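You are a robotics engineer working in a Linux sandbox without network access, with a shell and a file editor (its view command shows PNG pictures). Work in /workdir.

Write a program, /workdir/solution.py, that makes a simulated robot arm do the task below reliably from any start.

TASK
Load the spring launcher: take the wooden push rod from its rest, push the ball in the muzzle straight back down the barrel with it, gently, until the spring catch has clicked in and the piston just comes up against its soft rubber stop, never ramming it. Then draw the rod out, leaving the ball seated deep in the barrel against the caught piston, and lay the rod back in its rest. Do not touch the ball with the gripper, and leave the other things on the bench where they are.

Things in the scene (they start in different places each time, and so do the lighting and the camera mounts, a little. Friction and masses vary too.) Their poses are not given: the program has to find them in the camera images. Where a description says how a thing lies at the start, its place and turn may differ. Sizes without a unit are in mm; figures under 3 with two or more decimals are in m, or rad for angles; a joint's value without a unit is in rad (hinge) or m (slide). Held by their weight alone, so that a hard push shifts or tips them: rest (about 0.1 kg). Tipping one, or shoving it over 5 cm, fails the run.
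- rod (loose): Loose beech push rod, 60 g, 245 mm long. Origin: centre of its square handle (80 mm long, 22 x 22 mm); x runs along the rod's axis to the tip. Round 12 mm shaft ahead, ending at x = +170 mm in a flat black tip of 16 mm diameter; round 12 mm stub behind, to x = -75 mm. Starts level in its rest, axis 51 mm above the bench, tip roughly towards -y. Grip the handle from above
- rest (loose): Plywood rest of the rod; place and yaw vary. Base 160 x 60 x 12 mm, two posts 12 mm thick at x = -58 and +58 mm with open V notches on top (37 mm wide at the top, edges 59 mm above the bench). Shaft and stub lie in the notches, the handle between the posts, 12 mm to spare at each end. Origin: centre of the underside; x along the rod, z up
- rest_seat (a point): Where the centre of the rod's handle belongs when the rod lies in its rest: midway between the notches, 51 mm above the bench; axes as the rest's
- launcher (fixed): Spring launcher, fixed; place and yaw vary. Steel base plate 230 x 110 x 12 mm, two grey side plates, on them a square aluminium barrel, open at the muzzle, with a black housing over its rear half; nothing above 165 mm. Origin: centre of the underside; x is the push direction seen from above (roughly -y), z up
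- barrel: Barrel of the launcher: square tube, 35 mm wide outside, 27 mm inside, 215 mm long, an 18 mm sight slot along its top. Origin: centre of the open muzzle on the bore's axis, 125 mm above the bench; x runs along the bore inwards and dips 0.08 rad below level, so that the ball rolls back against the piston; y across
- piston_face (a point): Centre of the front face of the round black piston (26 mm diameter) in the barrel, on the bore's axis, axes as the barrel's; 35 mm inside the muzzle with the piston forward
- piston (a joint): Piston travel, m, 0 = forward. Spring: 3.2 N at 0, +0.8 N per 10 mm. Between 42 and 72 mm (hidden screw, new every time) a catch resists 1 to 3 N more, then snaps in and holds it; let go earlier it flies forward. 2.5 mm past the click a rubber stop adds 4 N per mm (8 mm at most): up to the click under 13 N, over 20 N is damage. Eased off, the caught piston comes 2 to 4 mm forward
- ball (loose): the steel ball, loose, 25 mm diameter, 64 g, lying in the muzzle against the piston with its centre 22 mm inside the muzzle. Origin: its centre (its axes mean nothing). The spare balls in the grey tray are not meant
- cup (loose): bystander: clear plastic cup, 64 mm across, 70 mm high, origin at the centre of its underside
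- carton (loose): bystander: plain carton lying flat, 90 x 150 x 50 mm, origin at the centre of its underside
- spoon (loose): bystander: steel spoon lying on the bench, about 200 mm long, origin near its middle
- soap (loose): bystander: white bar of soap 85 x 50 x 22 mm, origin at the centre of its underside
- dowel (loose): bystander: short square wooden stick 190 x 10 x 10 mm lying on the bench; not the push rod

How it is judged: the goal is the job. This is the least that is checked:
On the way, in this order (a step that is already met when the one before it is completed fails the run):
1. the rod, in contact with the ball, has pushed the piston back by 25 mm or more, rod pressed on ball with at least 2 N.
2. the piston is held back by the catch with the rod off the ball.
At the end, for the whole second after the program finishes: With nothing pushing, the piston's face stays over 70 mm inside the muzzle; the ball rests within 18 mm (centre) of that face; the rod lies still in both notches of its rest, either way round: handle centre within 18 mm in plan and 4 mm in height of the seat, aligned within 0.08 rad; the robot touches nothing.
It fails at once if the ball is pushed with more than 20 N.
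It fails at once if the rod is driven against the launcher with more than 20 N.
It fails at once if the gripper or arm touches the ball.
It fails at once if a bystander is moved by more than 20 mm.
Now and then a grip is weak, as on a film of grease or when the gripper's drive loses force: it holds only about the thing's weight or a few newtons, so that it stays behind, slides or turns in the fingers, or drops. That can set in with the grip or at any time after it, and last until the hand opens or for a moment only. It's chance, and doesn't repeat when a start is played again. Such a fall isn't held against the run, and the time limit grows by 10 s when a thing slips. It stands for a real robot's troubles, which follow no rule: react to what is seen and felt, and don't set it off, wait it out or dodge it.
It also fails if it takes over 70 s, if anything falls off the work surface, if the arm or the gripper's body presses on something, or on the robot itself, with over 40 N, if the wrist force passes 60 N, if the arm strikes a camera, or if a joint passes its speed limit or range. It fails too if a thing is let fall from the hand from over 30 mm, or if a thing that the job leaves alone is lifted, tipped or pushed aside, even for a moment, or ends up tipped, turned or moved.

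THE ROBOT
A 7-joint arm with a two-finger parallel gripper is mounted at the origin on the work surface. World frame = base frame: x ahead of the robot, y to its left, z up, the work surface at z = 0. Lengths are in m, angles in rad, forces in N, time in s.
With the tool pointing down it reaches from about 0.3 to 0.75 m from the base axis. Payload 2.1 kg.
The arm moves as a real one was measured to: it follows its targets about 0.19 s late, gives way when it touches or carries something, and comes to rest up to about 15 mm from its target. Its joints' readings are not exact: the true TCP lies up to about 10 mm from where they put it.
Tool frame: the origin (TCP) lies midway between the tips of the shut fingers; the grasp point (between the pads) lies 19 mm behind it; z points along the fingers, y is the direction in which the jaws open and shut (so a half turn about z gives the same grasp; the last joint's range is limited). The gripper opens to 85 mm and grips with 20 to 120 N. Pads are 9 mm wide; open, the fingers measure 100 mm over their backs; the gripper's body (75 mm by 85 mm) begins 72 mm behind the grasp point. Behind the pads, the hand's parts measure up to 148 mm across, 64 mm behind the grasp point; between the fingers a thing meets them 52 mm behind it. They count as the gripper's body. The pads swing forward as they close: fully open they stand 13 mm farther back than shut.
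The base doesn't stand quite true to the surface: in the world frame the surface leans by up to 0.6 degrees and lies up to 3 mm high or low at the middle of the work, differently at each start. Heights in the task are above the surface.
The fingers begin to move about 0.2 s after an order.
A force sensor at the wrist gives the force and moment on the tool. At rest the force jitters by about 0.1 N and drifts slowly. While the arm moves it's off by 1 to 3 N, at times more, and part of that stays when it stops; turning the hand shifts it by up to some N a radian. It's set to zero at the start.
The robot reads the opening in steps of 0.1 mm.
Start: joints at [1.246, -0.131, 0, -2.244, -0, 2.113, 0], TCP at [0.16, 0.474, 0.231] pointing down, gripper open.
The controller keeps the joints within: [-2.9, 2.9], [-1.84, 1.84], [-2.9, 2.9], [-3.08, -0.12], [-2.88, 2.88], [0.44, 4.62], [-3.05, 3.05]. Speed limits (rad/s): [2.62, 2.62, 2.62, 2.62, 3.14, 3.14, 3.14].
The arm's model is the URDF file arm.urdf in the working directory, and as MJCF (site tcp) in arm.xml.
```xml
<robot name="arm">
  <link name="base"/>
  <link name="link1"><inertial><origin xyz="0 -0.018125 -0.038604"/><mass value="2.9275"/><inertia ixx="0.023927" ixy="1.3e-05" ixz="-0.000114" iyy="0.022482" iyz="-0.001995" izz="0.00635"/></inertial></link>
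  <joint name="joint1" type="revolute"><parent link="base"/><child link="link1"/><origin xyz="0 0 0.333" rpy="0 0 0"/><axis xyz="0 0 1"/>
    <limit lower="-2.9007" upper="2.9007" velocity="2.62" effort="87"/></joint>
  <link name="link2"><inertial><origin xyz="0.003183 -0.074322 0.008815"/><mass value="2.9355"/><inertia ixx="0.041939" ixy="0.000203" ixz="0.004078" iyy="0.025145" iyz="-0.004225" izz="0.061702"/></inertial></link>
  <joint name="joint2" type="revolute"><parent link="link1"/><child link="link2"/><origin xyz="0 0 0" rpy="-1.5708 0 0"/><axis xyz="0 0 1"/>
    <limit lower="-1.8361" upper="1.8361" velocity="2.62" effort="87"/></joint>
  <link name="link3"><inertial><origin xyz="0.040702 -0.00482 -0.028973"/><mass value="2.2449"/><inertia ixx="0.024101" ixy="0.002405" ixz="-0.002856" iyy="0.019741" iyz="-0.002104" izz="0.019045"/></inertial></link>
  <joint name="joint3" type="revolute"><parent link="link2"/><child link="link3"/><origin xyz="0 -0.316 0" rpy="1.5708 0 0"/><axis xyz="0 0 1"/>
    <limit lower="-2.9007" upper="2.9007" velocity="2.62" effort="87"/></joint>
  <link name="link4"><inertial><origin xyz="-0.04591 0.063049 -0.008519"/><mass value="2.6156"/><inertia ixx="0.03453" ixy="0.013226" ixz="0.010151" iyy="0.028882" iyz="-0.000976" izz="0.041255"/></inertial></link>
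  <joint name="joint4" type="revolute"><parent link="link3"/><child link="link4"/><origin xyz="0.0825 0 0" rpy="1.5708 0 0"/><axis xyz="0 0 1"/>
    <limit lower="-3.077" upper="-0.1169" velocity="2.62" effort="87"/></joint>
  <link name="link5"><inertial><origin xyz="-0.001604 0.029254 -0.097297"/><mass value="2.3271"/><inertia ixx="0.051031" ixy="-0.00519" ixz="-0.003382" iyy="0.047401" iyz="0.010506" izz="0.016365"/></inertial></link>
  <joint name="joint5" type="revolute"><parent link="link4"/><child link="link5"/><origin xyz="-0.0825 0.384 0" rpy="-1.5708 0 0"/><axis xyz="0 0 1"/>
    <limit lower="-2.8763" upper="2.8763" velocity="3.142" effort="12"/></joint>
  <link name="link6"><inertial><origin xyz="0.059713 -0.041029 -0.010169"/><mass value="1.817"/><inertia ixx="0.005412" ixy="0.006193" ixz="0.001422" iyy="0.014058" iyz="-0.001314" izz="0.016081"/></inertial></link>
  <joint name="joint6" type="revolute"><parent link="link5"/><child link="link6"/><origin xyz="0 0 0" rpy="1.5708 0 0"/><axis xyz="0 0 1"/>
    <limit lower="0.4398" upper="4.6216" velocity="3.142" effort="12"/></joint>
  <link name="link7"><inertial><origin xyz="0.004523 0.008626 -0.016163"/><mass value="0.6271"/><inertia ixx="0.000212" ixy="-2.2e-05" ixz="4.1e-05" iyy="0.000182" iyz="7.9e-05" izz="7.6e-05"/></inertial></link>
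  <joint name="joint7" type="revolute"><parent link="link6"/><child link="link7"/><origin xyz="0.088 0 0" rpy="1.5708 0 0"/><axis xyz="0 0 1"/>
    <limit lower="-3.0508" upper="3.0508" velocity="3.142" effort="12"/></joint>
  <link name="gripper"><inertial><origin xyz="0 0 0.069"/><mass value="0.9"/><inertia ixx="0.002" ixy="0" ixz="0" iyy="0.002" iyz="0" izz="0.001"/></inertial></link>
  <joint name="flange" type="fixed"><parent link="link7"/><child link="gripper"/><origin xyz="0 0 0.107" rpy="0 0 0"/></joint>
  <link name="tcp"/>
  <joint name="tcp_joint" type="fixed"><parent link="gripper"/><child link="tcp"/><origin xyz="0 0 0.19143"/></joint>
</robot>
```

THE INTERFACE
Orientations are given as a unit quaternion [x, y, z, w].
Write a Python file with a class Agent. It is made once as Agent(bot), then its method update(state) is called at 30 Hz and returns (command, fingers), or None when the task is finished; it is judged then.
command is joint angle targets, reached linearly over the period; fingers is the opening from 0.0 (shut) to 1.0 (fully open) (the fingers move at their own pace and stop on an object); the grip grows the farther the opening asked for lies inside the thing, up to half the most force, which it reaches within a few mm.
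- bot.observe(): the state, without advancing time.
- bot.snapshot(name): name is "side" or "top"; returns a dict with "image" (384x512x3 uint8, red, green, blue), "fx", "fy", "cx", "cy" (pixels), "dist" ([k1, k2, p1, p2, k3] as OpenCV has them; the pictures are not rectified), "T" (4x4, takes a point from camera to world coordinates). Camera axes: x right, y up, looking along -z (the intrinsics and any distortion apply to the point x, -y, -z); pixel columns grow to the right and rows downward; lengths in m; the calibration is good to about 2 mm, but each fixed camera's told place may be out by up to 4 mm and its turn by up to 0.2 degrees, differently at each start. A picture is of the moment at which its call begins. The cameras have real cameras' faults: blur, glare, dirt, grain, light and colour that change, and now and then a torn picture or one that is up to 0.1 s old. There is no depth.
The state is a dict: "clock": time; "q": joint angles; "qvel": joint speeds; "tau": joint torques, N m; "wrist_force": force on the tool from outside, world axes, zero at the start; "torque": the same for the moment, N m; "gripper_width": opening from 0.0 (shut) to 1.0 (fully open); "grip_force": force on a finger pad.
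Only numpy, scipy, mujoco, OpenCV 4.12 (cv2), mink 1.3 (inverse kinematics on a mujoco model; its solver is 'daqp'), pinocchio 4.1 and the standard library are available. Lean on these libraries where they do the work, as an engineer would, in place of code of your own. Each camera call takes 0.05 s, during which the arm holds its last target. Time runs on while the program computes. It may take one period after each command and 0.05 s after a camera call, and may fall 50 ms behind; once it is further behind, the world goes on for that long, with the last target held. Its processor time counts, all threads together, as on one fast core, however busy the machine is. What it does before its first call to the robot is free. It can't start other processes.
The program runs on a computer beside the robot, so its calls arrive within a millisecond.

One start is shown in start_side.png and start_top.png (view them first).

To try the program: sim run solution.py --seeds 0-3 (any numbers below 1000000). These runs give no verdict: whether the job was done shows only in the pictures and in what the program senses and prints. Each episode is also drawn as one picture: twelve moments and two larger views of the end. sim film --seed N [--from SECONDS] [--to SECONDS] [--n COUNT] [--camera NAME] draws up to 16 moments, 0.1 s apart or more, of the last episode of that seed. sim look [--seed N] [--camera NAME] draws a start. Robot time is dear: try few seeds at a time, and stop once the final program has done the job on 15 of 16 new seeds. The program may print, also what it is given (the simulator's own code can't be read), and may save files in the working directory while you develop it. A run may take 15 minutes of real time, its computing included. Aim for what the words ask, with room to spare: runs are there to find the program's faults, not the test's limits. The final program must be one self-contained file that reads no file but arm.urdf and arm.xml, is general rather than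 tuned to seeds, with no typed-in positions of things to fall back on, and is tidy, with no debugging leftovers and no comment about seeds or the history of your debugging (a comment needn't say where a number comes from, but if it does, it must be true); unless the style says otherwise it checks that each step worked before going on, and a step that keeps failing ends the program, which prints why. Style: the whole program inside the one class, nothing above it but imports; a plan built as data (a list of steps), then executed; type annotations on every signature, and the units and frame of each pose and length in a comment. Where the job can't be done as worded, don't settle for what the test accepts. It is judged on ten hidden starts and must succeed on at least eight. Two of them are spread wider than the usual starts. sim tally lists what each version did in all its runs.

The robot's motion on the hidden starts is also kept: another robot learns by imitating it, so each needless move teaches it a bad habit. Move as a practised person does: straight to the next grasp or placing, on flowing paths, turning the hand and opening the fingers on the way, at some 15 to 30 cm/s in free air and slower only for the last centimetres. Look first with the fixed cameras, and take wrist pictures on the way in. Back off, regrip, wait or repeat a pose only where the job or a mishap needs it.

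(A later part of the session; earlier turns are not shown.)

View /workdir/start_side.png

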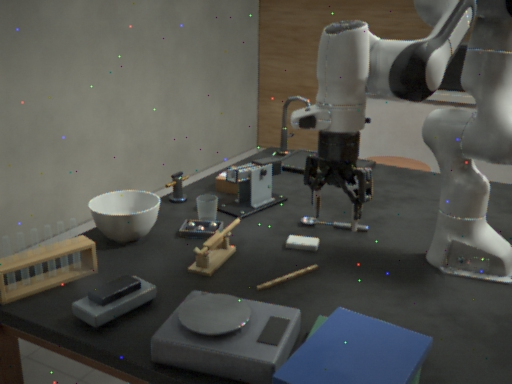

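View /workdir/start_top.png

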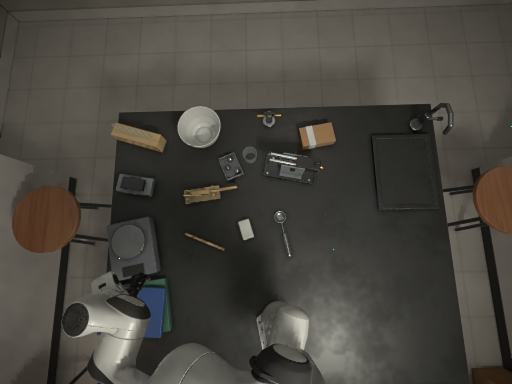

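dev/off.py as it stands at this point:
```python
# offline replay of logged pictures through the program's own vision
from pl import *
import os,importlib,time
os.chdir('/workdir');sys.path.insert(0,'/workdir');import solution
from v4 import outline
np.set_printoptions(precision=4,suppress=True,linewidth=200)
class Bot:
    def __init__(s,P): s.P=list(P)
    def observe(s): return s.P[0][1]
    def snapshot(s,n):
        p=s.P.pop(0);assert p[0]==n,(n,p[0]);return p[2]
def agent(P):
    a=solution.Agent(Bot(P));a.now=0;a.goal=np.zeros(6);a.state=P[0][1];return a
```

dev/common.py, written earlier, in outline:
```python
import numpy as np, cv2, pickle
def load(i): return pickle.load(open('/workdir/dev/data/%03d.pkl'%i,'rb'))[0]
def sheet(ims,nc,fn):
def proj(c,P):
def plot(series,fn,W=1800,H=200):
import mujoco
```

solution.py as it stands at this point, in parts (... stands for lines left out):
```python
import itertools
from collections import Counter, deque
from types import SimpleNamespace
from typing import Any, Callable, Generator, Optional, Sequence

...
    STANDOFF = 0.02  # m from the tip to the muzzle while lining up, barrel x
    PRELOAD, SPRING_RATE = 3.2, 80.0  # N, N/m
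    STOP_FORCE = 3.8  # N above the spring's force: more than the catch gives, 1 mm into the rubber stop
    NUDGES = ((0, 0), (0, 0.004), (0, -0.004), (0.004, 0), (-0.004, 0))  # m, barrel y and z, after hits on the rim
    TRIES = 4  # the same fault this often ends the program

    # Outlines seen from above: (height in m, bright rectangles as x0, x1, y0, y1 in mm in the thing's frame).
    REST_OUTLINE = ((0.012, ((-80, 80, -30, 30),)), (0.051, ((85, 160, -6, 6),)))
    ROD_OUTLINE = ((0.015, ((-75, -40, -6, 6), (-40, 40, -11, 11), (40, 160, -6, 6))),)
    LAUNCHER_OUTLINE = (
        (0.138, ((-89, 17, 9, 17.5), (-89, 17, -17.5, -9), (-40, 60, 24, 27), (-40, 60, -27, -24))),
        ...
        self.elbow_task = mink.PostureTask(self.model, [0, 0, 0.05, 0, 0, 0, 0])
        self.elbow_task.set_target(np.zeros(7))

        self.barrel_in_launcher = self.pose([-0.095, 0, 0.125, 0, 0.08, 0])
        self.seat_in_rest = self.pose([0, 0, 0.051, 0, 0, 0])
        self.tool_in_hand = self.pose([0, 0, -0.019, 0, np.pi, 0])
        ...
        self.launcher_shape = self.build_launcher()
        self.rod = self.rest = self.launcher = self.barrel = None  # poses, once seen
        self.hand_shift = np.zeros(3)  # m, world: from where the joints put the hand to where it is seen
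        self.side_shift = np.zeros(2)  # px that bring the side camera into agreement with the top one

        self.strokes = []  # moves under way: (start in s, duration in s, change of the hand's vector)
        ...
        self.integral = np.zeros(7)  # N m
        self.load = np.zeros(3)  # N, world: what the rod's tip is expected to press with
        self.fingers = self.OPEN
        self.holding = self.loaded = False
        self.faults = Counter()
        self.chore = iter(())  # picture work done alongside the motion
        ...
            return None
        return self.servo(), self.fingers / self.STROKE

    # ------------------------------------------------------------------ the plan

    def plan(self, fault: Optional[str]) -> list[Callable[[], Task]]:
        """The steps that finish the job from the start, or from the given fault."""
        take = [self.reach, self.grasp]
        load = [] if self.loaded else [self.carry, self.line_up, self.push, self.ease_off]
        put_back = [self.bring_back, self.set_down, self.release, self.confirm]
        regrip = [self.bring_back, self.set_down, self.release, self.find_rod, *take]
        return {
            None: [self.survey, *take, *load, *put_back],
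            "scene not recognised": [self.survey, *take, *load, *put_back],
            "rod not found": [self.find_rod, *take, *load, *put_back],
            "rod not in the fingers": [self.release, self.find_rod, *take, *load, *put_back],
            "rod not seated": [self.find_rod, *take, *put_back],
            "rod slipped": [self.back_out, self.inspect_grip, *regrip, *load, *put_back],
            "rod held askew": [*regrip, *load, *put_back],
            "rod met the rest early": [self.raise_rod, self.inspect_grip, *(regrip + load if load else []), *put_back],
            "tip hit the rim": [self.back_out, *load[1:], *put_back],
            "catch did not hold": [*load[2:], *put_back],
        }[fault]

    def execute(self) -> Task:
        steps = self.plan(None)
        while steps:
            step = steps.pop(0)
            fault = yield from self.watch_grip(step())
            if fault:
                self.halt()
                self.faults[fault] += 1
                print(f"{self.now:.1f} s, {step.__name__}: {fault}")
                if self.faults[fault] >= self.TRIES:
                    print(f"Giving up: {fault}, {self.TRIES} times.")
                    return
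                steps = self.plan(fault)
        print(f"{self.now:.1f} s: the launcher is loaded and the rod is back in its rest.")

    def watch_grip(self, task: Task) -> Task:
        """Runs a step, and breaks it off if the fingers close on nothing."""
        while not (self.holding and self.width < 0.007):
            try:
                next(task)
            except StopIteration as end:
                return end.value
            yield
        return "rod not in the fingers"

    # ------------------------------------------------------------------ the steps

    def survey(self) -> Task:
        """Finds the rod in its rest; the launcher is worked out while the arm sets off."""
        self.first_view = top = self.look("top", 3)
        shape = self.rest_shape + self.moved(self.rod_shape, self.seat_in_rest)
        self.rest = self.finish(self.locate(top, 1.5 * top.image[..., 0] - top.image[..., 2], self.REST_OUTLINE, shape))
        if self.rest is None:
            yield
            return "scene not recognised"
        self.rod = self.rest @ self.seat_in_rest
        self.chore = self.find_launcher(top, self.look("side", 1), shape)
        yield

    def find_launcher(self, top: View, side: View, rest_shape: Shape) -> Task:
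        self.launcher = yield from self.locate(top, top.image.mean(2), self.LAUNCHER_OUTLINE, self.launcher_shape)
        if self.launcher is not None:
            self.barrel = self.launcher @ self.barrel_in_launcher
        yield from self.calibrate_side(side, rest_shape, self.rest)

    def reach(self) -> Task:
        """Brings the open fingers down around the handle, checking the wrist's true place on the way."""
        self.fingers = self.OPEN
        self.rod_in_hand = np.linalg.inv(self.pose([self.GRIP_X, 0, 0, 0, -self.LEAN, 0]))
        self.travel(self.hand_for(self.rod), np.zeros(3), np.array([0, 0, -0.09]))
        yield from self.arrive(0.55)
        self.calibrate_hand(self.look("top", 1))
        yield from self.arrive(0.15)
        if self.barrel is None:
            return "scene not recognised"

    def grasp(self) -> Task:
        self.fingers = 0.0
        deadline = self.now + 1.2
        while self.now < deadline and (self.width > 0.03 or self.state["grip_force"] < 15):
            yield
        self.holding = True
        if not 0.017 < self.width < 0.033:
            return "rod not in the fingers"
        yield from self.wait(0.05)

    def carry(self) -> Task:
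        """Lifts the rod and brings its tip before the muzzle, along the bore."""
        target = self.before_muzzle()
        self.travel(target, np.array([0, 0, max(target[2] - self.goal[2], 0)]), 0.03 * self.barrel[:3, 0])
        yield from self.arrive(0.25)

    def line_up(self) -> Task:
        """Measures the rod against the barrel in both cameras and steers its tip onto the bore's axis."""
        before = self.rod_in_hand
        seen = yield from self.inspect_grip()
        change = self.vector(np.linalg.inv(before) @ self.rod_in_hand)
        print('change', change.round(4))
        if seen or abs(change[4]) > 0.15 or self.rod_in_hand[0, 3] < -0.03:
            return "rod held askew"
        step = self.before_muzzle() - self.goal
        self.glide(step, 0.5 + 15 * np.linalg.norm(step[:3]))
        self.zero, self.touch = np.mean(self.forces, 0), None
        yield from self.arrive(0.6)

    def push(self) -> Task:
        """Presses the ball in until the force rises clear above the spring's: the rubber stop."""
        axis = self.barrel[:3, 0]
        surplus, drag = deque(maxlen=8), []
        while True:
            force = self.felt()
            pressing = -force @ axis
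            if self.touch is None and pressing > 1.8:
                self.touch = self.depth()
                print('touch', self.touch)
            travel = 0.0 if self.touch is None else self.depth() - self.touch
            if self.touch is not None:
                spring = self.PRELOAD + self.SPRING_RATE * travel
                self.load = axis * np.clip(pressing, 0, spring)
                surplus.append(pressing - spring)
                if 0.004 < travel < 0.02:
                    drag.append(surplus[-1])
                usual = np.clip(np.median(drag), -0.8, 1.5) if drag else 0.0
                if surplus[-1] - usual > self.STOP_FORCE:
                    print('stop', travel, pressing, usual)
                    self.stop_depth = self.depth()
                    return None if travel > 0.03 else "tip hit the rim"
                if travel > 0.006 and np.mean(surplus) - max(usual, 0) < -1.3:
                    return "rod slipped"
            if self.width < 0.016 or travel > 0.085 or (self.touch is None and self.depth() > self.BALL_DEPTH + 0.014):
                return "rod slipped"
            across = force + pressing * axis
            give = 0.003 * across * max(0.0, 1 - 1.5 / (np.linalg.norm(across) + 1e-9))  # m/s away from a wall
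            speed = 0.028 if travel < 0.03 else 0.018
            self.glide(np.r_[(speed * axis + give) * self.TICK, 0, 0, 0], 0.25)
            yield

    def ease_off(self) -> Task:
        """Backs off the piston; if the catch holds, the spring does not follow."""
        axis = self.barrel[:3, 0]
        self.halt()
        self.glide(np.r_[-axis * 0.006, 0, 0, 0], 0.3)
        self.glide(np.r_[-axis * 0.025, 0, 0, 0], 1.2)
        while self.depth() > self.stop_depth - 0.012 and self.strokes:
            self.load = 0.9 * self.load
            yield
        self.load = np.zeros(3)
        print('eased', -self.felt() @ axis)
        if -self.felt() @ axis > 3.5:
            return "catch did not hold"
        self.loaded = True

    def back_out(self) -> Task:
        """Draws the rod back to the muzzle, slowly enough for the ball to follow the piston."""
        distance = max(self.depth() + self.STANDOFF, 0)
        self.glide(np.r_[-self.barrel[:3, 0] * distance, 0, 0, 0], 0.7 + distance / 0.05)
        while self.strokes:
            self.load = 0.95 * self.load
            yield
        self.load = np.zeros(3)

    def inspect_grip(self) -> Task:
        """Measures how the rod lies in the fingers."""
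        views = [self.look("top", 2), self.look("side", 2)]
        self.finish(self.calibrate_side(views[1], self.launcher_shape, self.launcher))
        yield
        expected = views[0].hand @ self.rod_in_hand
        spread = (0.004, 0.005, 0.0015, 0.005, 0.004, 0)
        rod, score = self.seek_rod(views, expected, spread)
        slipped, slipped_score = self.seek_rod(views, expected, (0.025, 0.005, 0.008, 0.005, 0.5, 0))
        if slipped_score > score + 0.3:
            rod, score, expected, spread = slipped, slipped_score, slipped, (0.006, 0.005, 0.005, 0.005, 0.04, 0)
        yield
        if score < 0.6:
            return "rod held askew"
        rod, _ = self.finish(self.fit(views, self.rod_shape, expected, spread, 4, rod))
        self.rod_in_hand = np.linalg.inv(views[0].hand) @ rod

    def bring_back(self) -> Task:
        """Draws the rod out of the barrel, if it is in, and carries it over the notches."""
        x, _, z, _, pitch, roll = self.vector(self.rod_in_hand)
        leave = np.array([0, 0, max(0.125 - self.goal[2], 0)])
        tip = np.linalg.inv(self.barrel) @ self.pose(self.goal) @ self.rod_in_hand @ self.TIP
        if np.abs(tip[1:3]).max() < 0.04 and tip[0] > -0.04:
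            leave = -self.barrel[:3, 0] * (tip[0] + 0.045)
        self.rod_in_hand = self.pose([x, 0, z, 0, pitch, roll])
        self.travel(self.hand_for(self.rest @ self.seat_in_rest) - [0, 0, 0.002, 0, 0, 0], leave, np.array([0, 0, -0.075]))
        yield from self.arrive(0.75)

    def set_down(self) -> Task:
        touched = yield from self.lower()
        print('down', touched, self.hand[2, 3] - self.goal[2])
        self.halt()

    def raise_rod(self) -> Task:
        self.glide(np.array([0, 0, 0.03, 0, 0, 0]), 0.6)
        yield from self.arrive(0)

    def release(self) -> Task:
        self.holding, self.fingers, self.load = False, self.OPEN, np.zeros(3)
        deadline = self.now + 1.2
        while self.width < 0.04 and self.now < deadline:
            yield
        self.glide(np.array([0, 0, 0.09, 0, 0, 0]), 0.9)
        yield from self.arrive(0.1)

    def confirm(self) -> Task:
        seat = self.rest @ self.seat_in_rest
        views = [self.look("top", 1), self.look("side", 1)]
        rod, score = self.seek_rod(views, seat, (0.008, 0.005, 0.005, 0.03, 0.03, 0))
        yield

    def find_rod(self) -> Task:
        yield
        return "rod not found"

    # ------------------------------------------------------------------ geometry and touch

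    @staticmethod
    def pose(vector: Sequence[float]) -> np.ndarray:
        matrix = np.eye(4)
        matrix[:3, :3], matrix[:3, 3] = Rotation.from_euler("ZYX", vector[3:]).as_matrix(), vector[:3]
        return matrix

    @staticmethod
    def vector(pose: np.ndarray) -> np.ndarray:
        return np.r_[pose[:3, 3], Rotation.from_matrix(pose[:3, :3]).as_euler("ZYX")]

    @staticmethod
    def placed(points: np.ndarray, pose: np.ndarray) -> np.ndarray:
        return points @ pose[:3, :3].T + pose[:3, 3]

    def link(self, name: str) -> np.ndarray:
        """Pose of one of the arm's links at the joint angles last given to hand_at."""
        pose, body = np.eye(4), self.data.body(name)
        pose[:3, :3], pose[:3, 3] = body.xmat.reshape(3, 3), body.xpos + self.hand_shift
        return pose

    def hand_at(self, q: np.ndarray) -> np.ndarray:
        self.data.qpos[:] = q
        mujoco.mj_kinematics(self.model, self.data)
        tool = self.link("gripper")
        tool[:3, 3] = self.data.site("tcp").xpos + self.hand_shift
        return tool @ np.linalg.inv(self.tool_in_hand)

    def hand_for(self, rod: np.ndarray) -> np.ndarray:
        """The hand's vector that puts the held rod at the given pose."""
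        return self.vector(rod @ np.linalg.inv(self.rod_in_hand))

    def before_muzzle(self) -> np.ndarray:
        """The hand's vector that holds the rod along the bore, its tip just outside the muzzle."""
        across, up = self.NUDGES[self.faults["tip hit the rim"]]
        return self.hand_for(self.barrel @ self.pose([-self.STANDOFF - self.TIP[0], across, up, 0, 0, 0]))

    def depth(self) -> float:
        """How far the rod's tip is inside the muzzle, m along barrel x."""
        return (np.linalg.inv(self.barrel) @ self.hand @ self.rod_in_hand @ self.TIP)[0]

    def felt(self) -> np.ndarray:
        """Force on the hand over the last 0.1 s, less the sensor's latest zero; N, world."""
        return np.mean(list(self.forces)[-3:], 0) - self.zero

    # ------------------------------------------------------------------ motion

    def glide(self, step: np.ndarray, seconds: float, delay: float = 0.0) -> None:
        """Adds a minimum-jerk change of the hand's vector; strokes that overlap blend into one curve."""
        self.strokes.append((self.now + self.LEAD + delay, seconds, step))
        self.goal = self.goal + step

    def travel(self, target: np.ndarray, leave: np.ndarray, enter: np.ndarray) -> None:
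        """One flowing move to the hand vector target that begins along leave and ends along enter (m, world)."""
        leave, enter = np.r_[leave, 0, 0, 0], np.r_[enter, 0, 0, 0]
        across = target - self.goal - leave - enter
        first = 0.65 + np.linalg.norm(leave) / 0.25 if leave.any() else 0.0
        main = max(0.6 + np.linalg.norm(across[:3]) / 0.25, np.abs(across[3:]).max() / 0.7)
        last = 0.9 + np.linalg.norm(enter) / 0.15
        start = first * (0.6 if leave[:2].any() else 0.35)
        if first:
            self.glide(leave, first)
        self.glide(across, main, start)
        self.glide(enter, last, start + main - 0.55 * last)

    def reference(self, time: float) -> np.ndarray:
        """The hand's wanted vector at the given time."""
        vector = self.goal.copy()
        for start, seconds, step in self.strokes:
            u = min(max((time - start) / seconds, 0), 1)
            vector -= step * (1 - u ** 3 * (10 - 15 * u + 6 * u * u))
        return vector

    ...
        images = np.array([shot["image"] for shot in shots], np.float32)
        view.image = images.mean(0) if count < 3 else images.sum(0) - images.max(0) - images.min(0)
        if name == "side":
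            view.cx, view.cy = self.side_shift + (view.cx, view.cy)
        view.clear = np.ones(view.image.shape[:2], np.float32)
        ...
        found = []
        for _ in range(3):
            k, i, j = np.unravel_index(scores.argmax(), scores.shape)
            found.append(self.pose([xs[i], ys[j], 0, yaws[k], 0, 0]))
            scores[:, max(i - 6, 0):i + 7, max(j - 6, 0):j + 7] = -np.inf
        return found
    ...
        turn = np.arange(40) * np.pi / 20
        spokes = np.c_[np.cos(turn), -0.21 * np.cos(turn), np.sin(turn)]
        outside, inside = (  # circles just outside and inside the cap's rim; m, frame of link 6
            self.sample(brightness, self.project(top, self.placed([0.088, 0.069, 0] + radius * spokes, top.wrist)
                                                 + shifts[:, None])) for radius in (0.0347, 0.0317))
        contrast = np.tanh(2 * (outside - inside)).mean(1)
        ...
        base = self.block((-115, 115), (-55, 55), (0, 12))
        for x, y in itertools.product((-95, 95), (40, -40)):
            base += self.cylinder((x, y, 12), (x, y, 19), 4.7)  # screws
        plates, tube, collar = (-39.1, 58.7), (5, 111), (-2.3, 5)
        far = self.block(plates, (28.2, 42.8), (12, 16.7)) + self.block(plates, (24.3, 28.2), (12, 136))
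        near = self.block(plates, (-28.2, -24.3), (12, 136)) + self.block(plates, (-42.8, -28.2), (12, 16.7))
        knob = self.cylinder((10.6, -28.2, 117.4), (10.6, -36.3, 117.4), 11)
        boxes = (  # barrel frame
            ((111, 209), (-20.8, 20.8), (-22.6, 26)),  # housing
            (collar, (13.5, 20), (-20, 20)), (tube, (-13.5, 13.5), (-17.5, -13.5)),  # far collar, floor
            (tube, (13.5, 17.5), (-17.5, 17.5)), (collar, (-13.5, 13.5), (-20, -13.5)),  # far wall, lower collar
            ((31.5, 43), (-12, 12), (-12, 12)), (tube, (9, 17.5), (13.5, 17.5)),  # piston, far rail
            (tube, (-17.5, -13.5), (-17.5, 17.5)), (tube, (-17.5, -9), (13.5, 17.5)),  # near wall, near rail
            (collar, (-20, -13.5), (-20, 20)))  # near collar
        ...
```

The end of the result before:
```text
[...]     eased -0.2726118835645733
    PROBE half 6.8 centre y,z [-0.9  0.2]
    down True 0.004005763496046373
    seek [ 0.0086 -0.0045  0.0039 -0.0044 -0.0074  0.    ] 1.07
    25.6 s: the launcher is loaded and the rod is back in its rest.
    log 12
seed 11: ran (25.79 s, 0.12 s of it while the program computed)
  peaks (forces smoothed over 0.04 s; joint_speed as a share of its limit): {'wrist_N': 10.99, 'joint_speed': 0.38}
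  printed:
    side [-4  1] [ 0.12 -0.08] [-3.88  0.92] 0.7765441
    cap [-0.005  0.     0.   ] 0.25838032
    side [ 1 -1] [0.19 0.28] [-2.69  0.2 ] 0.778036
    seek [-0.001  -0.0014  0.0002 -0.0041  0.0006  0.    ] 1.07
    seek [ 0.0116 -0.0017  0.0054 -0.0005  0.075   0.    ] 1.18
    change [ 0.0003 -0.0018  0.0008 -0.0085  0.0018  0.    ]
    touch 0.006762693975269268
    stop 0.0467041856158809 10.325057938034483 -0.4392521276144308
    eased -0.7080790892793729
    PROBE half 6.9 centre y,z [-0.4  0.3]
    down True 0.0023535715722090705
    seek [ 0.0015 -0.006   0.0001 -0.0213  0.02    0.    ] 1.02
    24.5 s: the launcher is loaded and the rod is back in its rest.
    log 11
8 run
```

```bash
cd /workdir/dev; cat > v6.py <<'E'
from off import *
from common import _d
S=[];rows=[]
for k in range(5,13):
    L,P,V=run(k);g=lambda n:np.array([l[n] for l in L]);t=g('clock');B=V['barrel'];H=np.array([hand(q) for q in g('q')]);H[:,:3,3]+=V['hand_shift']
    on=np.flatnonzero(np.abs(g('load')).sum(1)>0);i0,i1=on[0],on[-1];F=-g('wrist_force')@B[:3,0];F-=F[i0-25:i0-5].mean();x=(H[:,:3,3]-H[i0,:3,3])@B[:3,0]
    sl=slice(i0-5,i1+5);S.append(('%d surplus, speed cm/s'%k,t[sl],np.c_[(np.convolve(F,np.ones(3)/3,'same')-3.2-80*x).clip(-2,9),np.gradient(x,t).clip(-.02,1)*100][sl]))
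    j=np.flatnonzero((g('fing')>.5)&(t>15))[0];sl=slice(j-35,j+25);Fz=g('wrist_force')[:,2]
    S.append(('lay Fz, err z, height cm',t[sl],np.c_[Fz-Fz[j-35:j-20].mean(),(H[:,2,3]-g('ref')[:,2])*1e3,(H[:,2,3]-H[j,2,3])*100][sl]))
    a=agent(P[5:]);a.hand_shift=V['hand_shift'].copy();v=a.look('top',2);T=v.hand@np.linalg.inv(a.pose([.012,0,0,0,-.2,0]))
    r,m=a.finish(a.fit([v],a.rod_shape[:4],T,(.01,.01,0,.001,0,0),8));d=a.vector(np.linalg.inv(T)@r)
    r0,m=a.finish(a.fit([agent(P).look('top',3)],a.rod_shape,V['rod'],(.01,0,0,0,0,0),5));d0=a.vector(np.linalg.inv(V['rod'])@r0)
    a.hand_at(P[5][1]['q']);R6=a.link('link6')[:3,:3]
    print(k,'rod-cap',(d[:2]*1e3).round(1),'start slide',(d0[0]*1e3).round(1),'shift',(V['hand_shift']@T[:3,:2]*1e3).round(1),'lat in link6',(T[:3,1]@R6).round(2),T[:2,3].round(2))
plot(S[::2],'a.png',W=1000,H=200);plot(S[1::2],'b.png',W=700,H=200);cv2.imwrite('/workdir/dev/a.png',np.hstack([cv2.imread('/workdir/dev/a.png'),cv2.imread('/workdir/dev/b.png')]))
E
python v6.py
```

View /workdir/dev/a.png

```text
5 rod-cap [-0.1 -3.2] start slide 3.3 shift [-1.  -3.9] lat in link6 [ 0.93 -0.    0.37] [0.52 0.17]
6 rod-cap [-0.5  0.9] start slide -0.5 shift [ 1. -4.] lat in link6 [ 0.81 -0.    0.59] [0.51 0.21]
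7 rod-cap [-5.2 -5.2] start slide -2.9 shift [ 1.2 -2.6] lat in link6 [ 0.86 -0.    0.51] [0.51 0.4 ]
8 rod-cap [ 2.7 -4. ] start slide 2.7 shift [-0.3 -1. ] lat in link6 [ 0.73 -0.    0.69] [0.38 0.41]
9 rod-cap [-3.  -4.8] start slide 1.6 shift [-0.6  4.4] lat in link6 [ 0.79 -0.    0.61] [0.39 0.35]
10 rod-cap [-2.   6.1] start slide -6.8 shift [-1.2  0.8] lat in link6 [ 0.66 -0.    0.75] [0.44 0.21]
11 rod-cap [6.  4.1] start slide 0.4 shift [ 1.6 -4.7] lat in link6 [ 0.5  -0.    0.87] [0.55 0.4 ]
12 rod-cap [ 3.7 -3.7] start slide 6.6 shift [ 1.9 -0.5] lat in link6 [ 0.74 -0.    0.67] [0.43 0.4 ]
```

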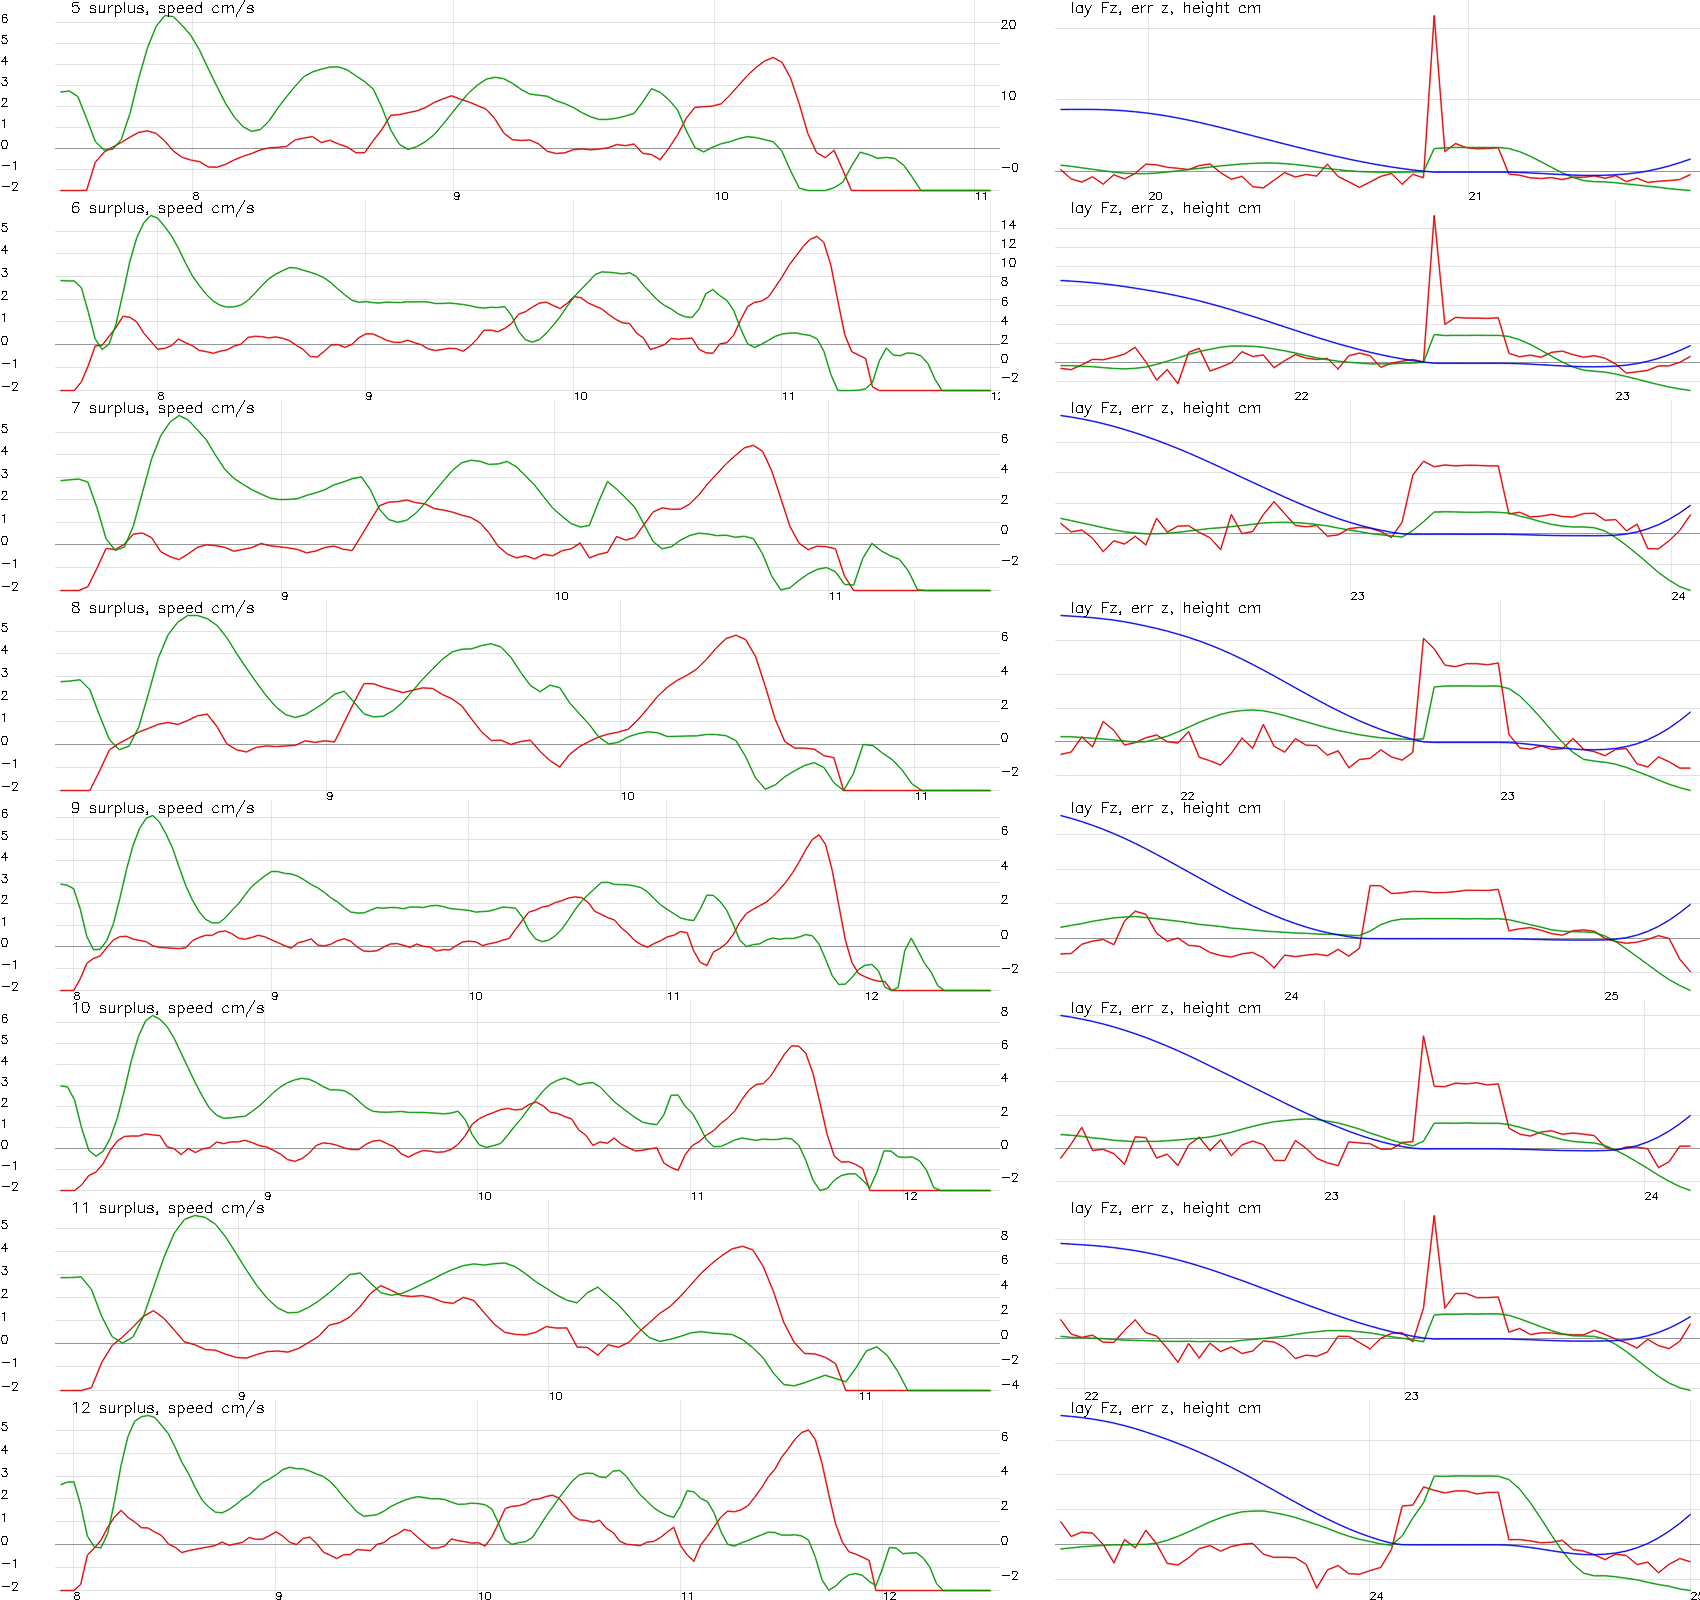

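```bash
cd /workdir; cat > dev/e3.py <<'E'
exec(open('dev/e1.py').read())
a=s.index('    # ------------------------------------------------------------------ the plan');b=s.index('    # ------------------------------------------------------------------ geometry and touch')
s=s[:a]+'''    # ------------------------------------------------------------------ the plan

    def plan(self, fault: Optional[str]) -> list[Callable[[], Task]]:
        """The steps that finish the job from the start, or from the given fault."""
        take = [self.reach, self.grasp]
        load = [] if self.loaded else [self.carry, self.line_up, self.push, self.ease_off]
        put_back = [self.bring_back, self.set_down, self.release, self.confirm]
        regrip = [] if self.loaded else [self.bring_back, self.set_down, self.release, self.find_rod, *take]
        return {
            None: [self.survey, *take, *load, *put_back],
            "scene not recognised": [self.stand_clear, self.survey, *take, *load, *put_back],
            "rod not in the fingers": [self.release, self.find_rod, *take, *load, *put_back],
            "rod not seated": [self.find_rod, *take, *put_back],
            "rod not found": [self.find_rod, *take, *load, *put_back],
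            "way to the rod blocked": [self.rise, self.find_rod, *take, *load, *put_back],
            "rod slid under the push": [self.back_out, self.inspect_grip, self.level_rod, *regrip, *load, *put_back],
            "rod held askew": [self.level_rod, *regrip, *load, *put_back],
            "rod met the rest early": [self.rise, self.inspect_grip, self.level_rod, *regrip, *load, *put_back],
            "tip hit the rim": [self.back_out, *load[1:], *put_back],
            "catch did not hold": [*load[2:], *put_back],
        }[fault]

    def execute(self) -> Task:
        steps = self.plan(None)
        while steps:
            step = steps.pop(0)
            fault = yield from self.watch_grip(step())
            if fault:
                self.brake(0.25)
                self.faults[fault] += 1
                print(f"{self.now:.1f} s, {step.__name__}: {fault}")
                if self.faults[fault] >= self.TRIES:
                    print(f"Giving up: {fault}, {self.TRIES} times.")
                    return
                steps = self.plan(fault)
        print(f"{self.now:.1f} s: the launcher is loaded and the rod is back in its rest.")

    def watch_grip(self, task: Task) -> Task:
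        """Runs a step, and breaks it off if the fingers close on nothing."""
        while not (self.holding and self.width < 0.007):
            try:
                next(task)
            except StopIteration as end:
                return end.value
            yield
        return "rod not in the fingers"

    # ------------------------------------------------------------------ the job's steps

    def survey(self) -> Task:
        """Finds the rod in its rest; the launcher is worked out while the arm sets off."""
        self.first_view = top = self.look("top", 3)
        shape = self.rest_shape + self.moved(self.rod_shape, self.seat_in_rest)
        self.rest = self.finish(self.locate(top, self.orange(top), self.REST_OUTLINE, shape))
        if self.rest is not None:
            along_only = (0.005, 0, 0, 0, 0, 0)
            self.rod, _ = self.finish(self.fit([top], self.rod_shape, self.rest @ self.seat_in_rest, along_only, 4))
            self.chore = self.find_launcher(top)
        yield
        return "scene not recognised" if self.rest is None else None

    def find_launcher(self, top: View) -> Task:
        self.launcher = yield from self.locate(top, top.image.mean(2), self.LAUNCHER_OUTLINE, self.launcher_shape)
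        if self.launcher is not None:
            self.barrel = self.launcher @ self.barrel_in_launcher

    def reach(self) -> Task:
        """Brings the open fingers down around the handle, checking the wrist's true place on the way."""
        hand = self.vector(self.rod @ self.pose([self.GRIP_X, 0, 0, 0, -self.LEAN, 0]))
        hand[4] = np.clip(hand[4], -0.5, 0.2)
        on_bench = hand[2] < self.FINGER_REACH
        hand[2] = max(hand[2], self.FINGER_REACH)
        self.fingers = self.OPEN
        self.travel(self.within_reach(hand), np.zeros(3), np.array([0, 0, -0.09]))
        yield from self.arrive(0.6)
        self.calibrate_hand(self.look("top", 1))
        if on_bench:
            yield from self.arrive(0.4)
            self.glide(np.array([0, 0, -0.022, 0, 0, 0]), 1.8)
            yield from self.feel_down(3.0, 0)
            self.glide(np.array([0, 0, self.hand[2, 3] + 0.007 - self.goal[2], 0, 0, 0]), 0.4)
            yield from self.arrive(0.15)
        elif (yield from self.feel_down(8.0, 0.15)):
            return "way to the rod blocked"
        return "scene not recognised" if self.barrel is None else None

    def grasp(self) -> Task:
        self.fingers = 0.0
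        deadline = self.now + 1.0
        while self.now < deadline and (self.width > 0.033 or self.state["grip_force"] < 15):
            yield
        if not 0.009 < self.width < 0.033:
            return "rod not in the fingers"
        self.holding = True
        self.rod_in_hand = self.centred(np.linalg.inv(self.hand) @ self.rod)
        if self.rod[2, 3] < 0.02:  # m; the fingertips have just touched the bench that the rod lies on
            self.rod_in_hand[2, 3] = -0.012
        yield from self.wait(0.05)

    def carry(self) -> Task:
        """Lifts the rod and brings its tip before the muzzle, along the bore."""
        self.travel(self.before_muzzle(), self.way_out(), 0.025 * self.barrel[:3, 0])
        yield from self.arrive(0.25)

    def line_up(self) -> Task:
        """Measures the rod against the barrel and steers its tip onto the bore's axis."""
        fault = yield from self.inspect_grip()
        along, _, _, _, pitch, _ = self.vector(self.rod_in_hand)
        print('grip', self.vector(self.rod_in_hand).round(4))
        if fault or abs(along) > 0.03 or abs(pitch - self.LEAN) > 0.2 or self.width < 0.016:
            return "rod held askew"
        self.zero, self.touch = np.mean(self.forces, 0), None
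        step = self.before_muzzle() - self.goal
        self.glide(step, 0.55 + 15 * np.linalg.norm(step[:3]))
        yield from self.arrive(0.7)

    def push(self) -> Task:
        """Presses the ball in until the force rises clear above the spring's: the rubber stop."""
        axis = self.barrel[:3, 0]
        enough = self.STOP_FORCE + self.faults["catch did not hold"]
        latest_touch = self.BALL_DEPTH + (0.08 if self.maybe_caught else 0.012)
        surplus, drag = deque(maxlen=8), []  # N above the spring's force: lately, and early in the travel
        while True:
            force, depth = self.felt(), self.depth()
            pressing, travel = -force @ axis, 0.0
            if self.touch is None and pressing > 1.8:
                self.touch = depth
                print('touch', self.touch)
            if self.touch is not None:
                travel = depth - min(self.touch, self.BALL_DEPTH + 0.012)
                spring = self.PRELOAD + self.SPRING_RATE * travel
                self.load = axis * np.clip(pressing + 1.5, 0, spring)
                self.maybe_caught |= travel > 0.04 and pressing > spring
                surplus.append(pressing - spring)
                if 0.004 < travel < 0.02:
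                    drag.append(surplus[-1])
                usual = np.clip(np.median(drag), -0.5, 1.5) if drag else 0.0
                if surplus[-1] - usual > enough or pressing > self.MOST_FORCE:
                    print('stop', travel, pressing, usual)
                    return None if travel > 0.03 else "tip hit the rim"
                if travel > 0.085 or (depth > self.touch + 0.007 and np.mean(surplus) - max(usual, 0) < -1.4):
                    return "rod slid under the push"
            if self.width < 0.016 or self.state["grip_force"] < 10 or (self.touch is None and depth > latest_touch):
                return "rod slid under the push"
            across = force + pressing * axis
            give = 0.003 * across * max(0.0, 1 - 1.5 / (np.linalg.norm(across) + 1e-9))  # m/s away from a wall
            lag = (self.reference(self.now)[:3] - self.hand[:3, 3]) @ axis
            speed = (0.032 if depth < 0 else 0.022) * np.clip(1.2 - lag / 0.003, 0.4, 1)  # m/s
            self.glide(np.r_[(speed * axis + give) * self.TICK, 0, 0, 0], 0.2)
            yield

    def ease_off(self) -> Task:
        """Backs off the piston; if the catch holds, the spring does not follow."""
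        axis, deepest = self.barrel[:3, 0], self.depth()
        self.brake(0)
        self.glide(np.r_[-axis * 0.005, 0, 0, 0], 0.3)
        self.glide(np.r_[-axis * 0.03, 0, 0, 0], 1.3)
        while self.depth() > deepest - 0.012 and self.strokes:
            self.load = 0.9 * self.load
            yield
        self.load = np.zeros(3)
        print('eased', -self.felt() @ axis)
        self.loaded = -self.felt() @ axis < 3.5
        return None if self.loaded else "catch did not hold"

    def bring_back(self) -> Task:
        """Draws the rod out of the barrel, if it is in, and carries it over the notches."""
        leave = self.way_out()
        self.rod_in_hand = self.centred(self.rod_in_hand)
        target = self.hand_for(self.rest @ self.seat_in_rest)
        self.travel(target + [0, 0, 0.004, 0, 0, 0], leave, np.array([0, 0, -0.07]))
        yield from self.arrive(0.6)

    def set_down(self) -> Task:
        """Lowers the rod until the notches are felt to carry it."""
        self.glide(np.array([0, 0, -0.009, 0, 0, 0]), 1.2)
        seat_height = self.goal[2] + 0.005
        touched = yield from self.feel_down(2.5, 0.2)
        print('down', touched, self.hand[2, 3] - seat_height)
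        tolerance = 0.022 if self.faults["rod met the rest early"] else 0.008  # m
        return "rod met the rest early" if self.hand[2, 3] - seat_height > tolerance else None

    def release(self) -> Task:
        self.holding, self.fingers, self.load = False, self.OPEN, np.zeros(3)
        deadline = self.now + 1.2
        while self.width < 0.03 and self.now < deadline:
            yield
        yield from self.rise()

    def rise(self) -> Task:
        """Straight up to carrying height, or a little if the hand is there already."""
        lift = max(self.CARRY_HEIGHT - self.goal[2], 0.04)
        self.glide(np.array([0, 0, lift, 0, 0, 0]), 0.55 + lift / 0.25)
        yield from self.arrive(0.1)

    def confirm(self) -> Task:
        seated = self.rod_in_seat()
        yield
        return None if seated is not None else "rod not seated"

    # ------------------------------------------------------------------ steps after a mishap

    def back_out(self) -> Task:
        """Draws the rod back to the muzzle, slowly enough for the ball to stay on the piston."""
        distance = max(self.depth() + self.STANDOFF, 0)
        self.glide(np.r_[-self.barrel[:3, 0] * distance, 0, 0, 0], 0.7 + distance / 0.05)
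        while self.strokes:
            self.load = 0.95 * self.load
            yield
        self.load = np.zeros(3)

    def level_rod(self) -> Task:
        """Turns the hand until a rod that has swung in the fingers is level again."""
        turn = self.hand_for(self.pose([0, 0, 0, self.goal[3], 0, 0]))[4] - self.goal[4]
        if abs(turn) > 0.15:
            self.glide(np.array([0, 0, 0, 0, turn, 0]), 0.5 + abs(turn))
            yield from self.arrive(0.4)

    def stand_clear(self) -> Task:
        """Takes the hand out of both cameras' way, to above where it started."""
        step = self.home + [0, 0, 0.12, 0, 0, 0] - self.goal
        if np.linalg.norm(step[:3]) > 0.01:
            self.travel(self.goal + step, np.array([0, 0, step[2]]), np.zeros(3))
        yield from self.arrive(0.1)

    def find_rod(self) -> Task:
        """Looks for the loose rod in its seat first, then wherever new wood shows on the bench."""
        self.rod = self.rod_in_seat() if np.linalg.norm(self.goal[:2] - self.rest[:2, 3]) < 0.1 else None
        if self.rod is not None:
            return None
        yield from self.stand_clear()
        views = top, side = self.look("top", 3), self.look("side", 2)
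        self.calibrate_side(side)
        rest, match = self.finish(self.fit([top], self.rest_shape, self.rest, self.ON_BENCH, 10))
        if match > 0.6:
            self.rest = rest
        before, after = self.orange(self.first_view), self.orange(top)
        new_wood = np.maximum(after - before * np.median(after) / np.median(before), 0)
        places = self.finish(self.search(top, new_wood, self.ROD_OUTLINE, np.arange(-np.pi, np.pi, 0.09)))
        guesses = [self.rest @ self.seat_in_rest]
        for place, height in itertools.product(places, (0.011, 0.04, 0.08, 0.12)):  # m; it may lean on something
            guess = place.copy()
            guess[:3, 3] += (top.T[:3, 3] - place[:3, 3]) * (height - place[2, 3]) / (top.T[2, 3] - place[2, 3])
            guesses.append(guess)
        sightings = [self.seek_rod(views, guess, (0.01, 0.005, 0.001 + guess[2, 3] / 6, 0.04, 3 * guess[2, 3], 0))
                     for guess in guesses]
        rod, score = max(sightings, key=operator.itemgetter(1))
        self.rod, _ = self.finish(self.fit(views, self.rod_shape, rod, (0.006, 0.004, 0.003, 0.03, 0.03, 0), 5))
        print('found', self.vector(self.rod).round(3), score)
        yield
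        return None if score > 0.7 else "rod not found"

    # ------------------------------------------------------------------ checks by camera

    def inspect_grip(self) -> Task:
        """Measures how the rod lies in the fingers, allowing for its having slid or swung."""
        views = [self.look("top", 2), self.look("side", 2)]
        self.calibrate_side(views[1])
        yield
        expected = views[0].hand @ self.rod_in_hand
        spread = (0.004, 0.005, 0.004, 0.005, 0.015, 0) if self.faults else (0.004, 0.005, 0.0015, 0.005, 0.004, 0)
        rod, score = self.seek_rod(views, expected, spread)
        for turn in (0.0, 0.6, -0.6):  # rad
            swung = expected @ self.pose([0, 0, 0, 0, turn, 0])
            slipped, slipped_score = self.seek_rod(views, swung, (0.025, 0.005, 0.008, 0.005, 0.25, 0))
            if slipped_score > score + 0.25:
                rod, score, spread = slipped, slipped_score, (0.006, 0.005, 0.005, 0.005, 0.04, 0)
                expected = rod
            if score > 0.9:
                break
        yield
        if score < 0.6:
            return None if self.faults else "rod held askew"
        rod, _ = self.finish(self.fit(views, self.rod_shape, expected, spread, 4, rod))
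        self.rod_in_hand = np.linalg.inv(views[0].hand) @ rod

    def rod_in_seat(self) -> Optional[np.ndarray]:
        """The rod's pose if the cameras show it lying in the notches."""
        seat, views = self.rest @ self.seat_in_rest, [self.look("top", 2), self.look("side", 1)]
        spread = (0.008, 0.004, 0.003, 0.02, 0.03, 0)
        rod, score = self.seek_rod(views, seat, spread)
        rod, _ = self.finish(self.fit(views, self.rod_shape, seat, spread, 4, rod))
        miss = self.vector(np.linalg.inv(seat) @ rod)
        print('seat', miss.round(4), score)
        if score < 0.6 or (np.abs(miss[:5]) > (0.016, 0.01, 0.008, 0.07, 0.07)).any():
            return None
        return seat @ self.pose(miss * (1, 1, 0, 1, 0, 0))

'''+s[b:]
rep("import itertools\n","import itertools\nimport operator\n")
rep("[-0.095, 0, 0.125, 0, 0.08, 0]","[-0.0973, 0, 0.125, 0, 0.08, 0]")
rep("(5, 111), (-2.3, 5)","(7.4, 113.3), (0, 7.4)");rep("((111, 209),","((113.3, 211.3),");rep("((31.5, 43),","((34, 45),")
rep("[0.088, 0.069, 0]","[0.091, 0.069, 0.0025]")
rep("    TIP = np","    FINGER_REACH = 0.03  # m, height of the grasp point below which the fingertips may meet the bench\n    CARRY_HEIGHT = 0.135  # m, of the grasp point: the fingers and the rod clear the loose things\n    TIP = np")
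rep("    NUDGES =","    MOST_FORCE = 15.5  # N at which a push ends in any case\n    NUDGES =")
rep("((0, 0), (0, 0.004), (0, -0.004), (0.004, 0), (-0.004, 0))","((0, 0), (0, 0.004), (0, -0.004), (0.004, 0), (-0.004, 0))")
rep("TRIES = 4","TRIES = 5")
rep("self.holding = self.loaded = False","self.holding = self.maybe_caught = self.loaded = False")
body('hand_for','''
    def hand_for(self, rod: np.ndarray) -> np.ndarray:
        """The hand's vector that puts the held rod at the given pose."""
        return self.within_reach(self.vector(rod @ np.linalg.inv(self.rod_in_hand)))

    @staticmethod
    def within_reach(hand: np.ndarray) -> np.ndarray:
        """The hand's vector with its yaw inside the last joint's range, and a pitch that keeps the hand high."""
        bearing = np.arctan2(hand[1], hand[0])
        yaw = bearing - np.clip((bearing - hand[3]) % (2 * np.pi), 0.35, 2 * np.pi - 0.35)
        return np.r_[hand[:3], yaw, np.clip(hand[4], -0.85, 0.5), hand[5]]

    def centred(self, rod_in_hand: np.ndarray) -> np.ndarray:
        """The same grip with the rod square and midway between the jaws, as they hold it."""
        return self.pose(self.vector(rod_in_hand) * (1, 0, 1, 0, 1, 0))

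    def way_out(self) -> np.ndarray:
        """First leg of a carry, m, world: back along the bore if the tip is in or at the muzzle, else up."""
        tip = np.linalg.inv(self.barrel) @ self.pose(self.goal) @ self.rod_in_hand @ self.TIP
        if np.abs(tip[1:3]).max() < 0.03 and tip[0] > -0.04:
            return -self.barrel[:3, 0] * (tip[0] + 0.045)
        return np.array([0, 0, max(self.CARRY_HEIGHT - self.goal[2], 0)])
''')
body('halt','''
    def brake(self, seconds: float) -> None:
        """Drops the strokes under way and runs out smoothly within the given time."""
        time = self.now + self.LEAD
        here = self.reference(time)
        run_out = (here - self.reference(time - self.TICK)) / self.TICK * seconds / 1.875
        self.goal, self.strokes = here + run_out, [(time - seconds, 2 * seconds, 2 * run_out)] if seconds else []
''')
body('lower','''
    def feel_down(self, force: float, early: float) -> Task:
        """Follows a descent to early seconds before its end; stops it and returns True at an upward force (N)."""
        self.zero = np.mean(self.forces, 0)
        for _ in self.arrive(early):
            if self.felt()[2] > force and self.hand[2, 3] > self.reference(self.now)[2] + 0.0005:
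                self.brake(0)
                return True
            yield
        return False
''')
rep("        self.glide(enter, last, start + main - 0.55 * last)","        if enter.any():\n            self.glide(enter, last, start + main - 0.55 * last)")
body('calibrate_side','''
    def calibrate_side(self, side: View) -> None:
        """Shifts the side camera's centre so that it shows the launcher where the top camera does."""
        shape, pose, known = self.launcher_shape, self.launcher, self.side_shift
        left, top, right, bottom = window = self.window(side, shape, pose)
        cover = self.cover(side, shape, pose, window)[1]
        grey = self.detail(side.image.mean(2), 0.6)
        grey = side.clear * grey / np.sqrt(cv2.GaussianBlur(grey * grey, (0, 0), 3) + 4)
        shifts = np.mgrid[-5:6, -5:6].reshape(2, -1).T  # px
        overlap = cover.T @ np.array([grey[top + v:bottom + v, left + u:right + u].ravel() for u, v in shifts]).T
        explained = (overlap * np.linalg.solve(cover.T @ cover + 0.02 * np.eye(len(shape)), overlap)).sum(0)
        shift = shifts[explained.argmax()]
        trial = SimpleNamespace(**{**vars(side), "cx": side.cx + shift[0], "cy": side.cy + shift[1]})
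        fitted, match = self.finish(self.fit([trial], shape, pose, (0, 0.01, 0.01, 0, 0, 0), 2))
        if match > 0.5:
            shift = shift + self.project(side, fitted[:3, 3]) - self.project(side, pose[:3, 3])
            side.cx, side.cy = shift + (side.cx, side.cy)
            self.side_shift = known + shift
        print('side', self.side_shift.round(2), match)
''')
rep('''    @staticmethod
    def woodiness''','''    @staticmethod
    def orange(view: View) -> np.ndarray:
        """A channel in which wood stands out from the grey bench."""
        return 1.5 * view.image[..., 0] - view.image[..., 2]

    @staticmethod
    def woodiness''')
rep("found.append(self.pose([xs[i], ys[j], 0, yaws[k], 0, 0]))","found.append(self.pose([xs[i], ys[j], 0, yaws[k], 0, 0]))")
rep("ROD_OUTLINE = ((0.015,","ROD_OUTLINE = ((0.0,")
save()
E
python dev/e3.py; cd dev; cat > t1.py <<'E'
from off import *
for k in range(5,13):
    L,P,V=run(k);print('run',k)
    a=agent([P[-2],P[-2],P[-1]]);a.hand_shift=V['hand_shift'];a.side_shift=V['side_shift'];a.rest=V['rest'];t=time.process_time();a.rod_in_seat();print(' t',time.process_time()-t)
    a.bot.P=P[8:11];a.rod_in_seat()
    a.bot.P=P[8:12];a.side_shift=np.zeros(2);a.launcher=V['launcher'];a.rod_in_hand=np.linalg.inv(a.pose([.012,0,0,0,-.2,0]));t=time.process_time();ts=[]
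    for _ in a.inspect_grip(): ts.append(time.process_time()-t)
    print(' t',np.array(ts),time.process_time()-t,V['side_shift'])
E
OMP_NUM_THREADS=1 python t1.py | grep -v seek
```

```text
run 5
seat [ 0.0006 -0.0027  0.0044  0.0026  0.0094  0.    ] 1.2297699443356256
 t 0.061382311999999994
seat [-0.011   0.0119 -0.0032  0.0095 -0.0055  0.    ] 0.31109571518997353
side [-0.04 -1.22] 0.8465712
 t [0.0385 0.068 ] 0.09810079400000005 [-0.0878 -1.2996]
run 6
seat [ 0.0017 -0.0003  0.0017 -0.001  -0.0277  0.    ] 1.0704999958356807
 t 0.059621378
seat [-0.0052 -0.0037 -0.0061 -0.0208 -0.0057 -0.    ] 0.24748155924671744
side [-1.87  0.09] 0.6844006
 t [0.0399 0.0718] 0.10618785600000002 [-1.6199 -0.0162]
run 7
seat [-0.0005 -0.0049 -0.0027  0.0029 -0.0045 -0.    ] 0.8066719539544285
 t 0.06582882000000001
seat [ 0.0054  0.004  -0.0004  0.0105 -0.0207 -0.    ] 0.1357808912742055
side [-1.94  0.9 ] 0.8234173
 t [0.0412 0.0817] 0.11799788599999994 [-1.9408  0.7452]
run 8
seat [ 0.0164 -0.0041 -0.0015  0.0022 -0.0142 -0.    ] 0.7753036694601179
 t 0.06159932900000009
seat [ 0.0036  0.0011 -0.0028 -0.0064  0.0549 -0.    ] 0.08578331297677425
side [-0.94  0.88] 0.7559659
 t [0.0421 0.0733] 0.107347313 [-1.0111  0.8666]
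run 9
seat [ 0.0024 -0.0048 -0.0021 -0.0049 -0.0072  0.    ] 1.1189537396033606
 t 0.059516601999999974
seat [-0.0111 -0.0093  0.0017 -0.0122  0.0311  0.    ] 0.22354185852843025
side [-0.9   3.17] 0.75226194
 t [0.0336 0.0647] 0.09561277899999987 [-0.8936  3.3194]
run 10
seat [ 0.0032 -0.0069  0.0028 -0.0037 -0.0047 -0.    ] 0.8661817614092595
 t 0.060310247000000095
seat [-0.0056 -0.0018 -0.0013 -0.0409  0.0223  0.    ] 0.06339958070829096
side [ 0.99 -0.11] 0.8060525
 t [0.0416 0.0714] 0.10717798099999998 [ 0.9146 -0.0346]
run 11
seat [ 0.0002 -0.0077 -0.0013 -0.0131 -0.0197 -0.    ] 1.0347465229702675
 t 0.06881259800000006
seat [-0.0013 -0.0042 -0.0047  0.0124  0.0146  0.    ] 0.12266632618492522
side [-2.26  0.25] 0.8005711
 t [0.0312 0.0605] 0.09158253000000016 [-2.6933  0.2049]
run 12
seat [ 0.0065 -0.0044 -0.0009  0.0072 -0.002   0.    ] 1.0493556769357788
 t 0.062565808
seat [-0.0001 -0.0137 -0.001  -0.0309  0.0555  0.    ] 0.22705059252782828
side [-0.87  1.94] 0.80346686
 t [0.0385 0.0684] 0.10303161999999988 [-0.7254  1.8512]
```

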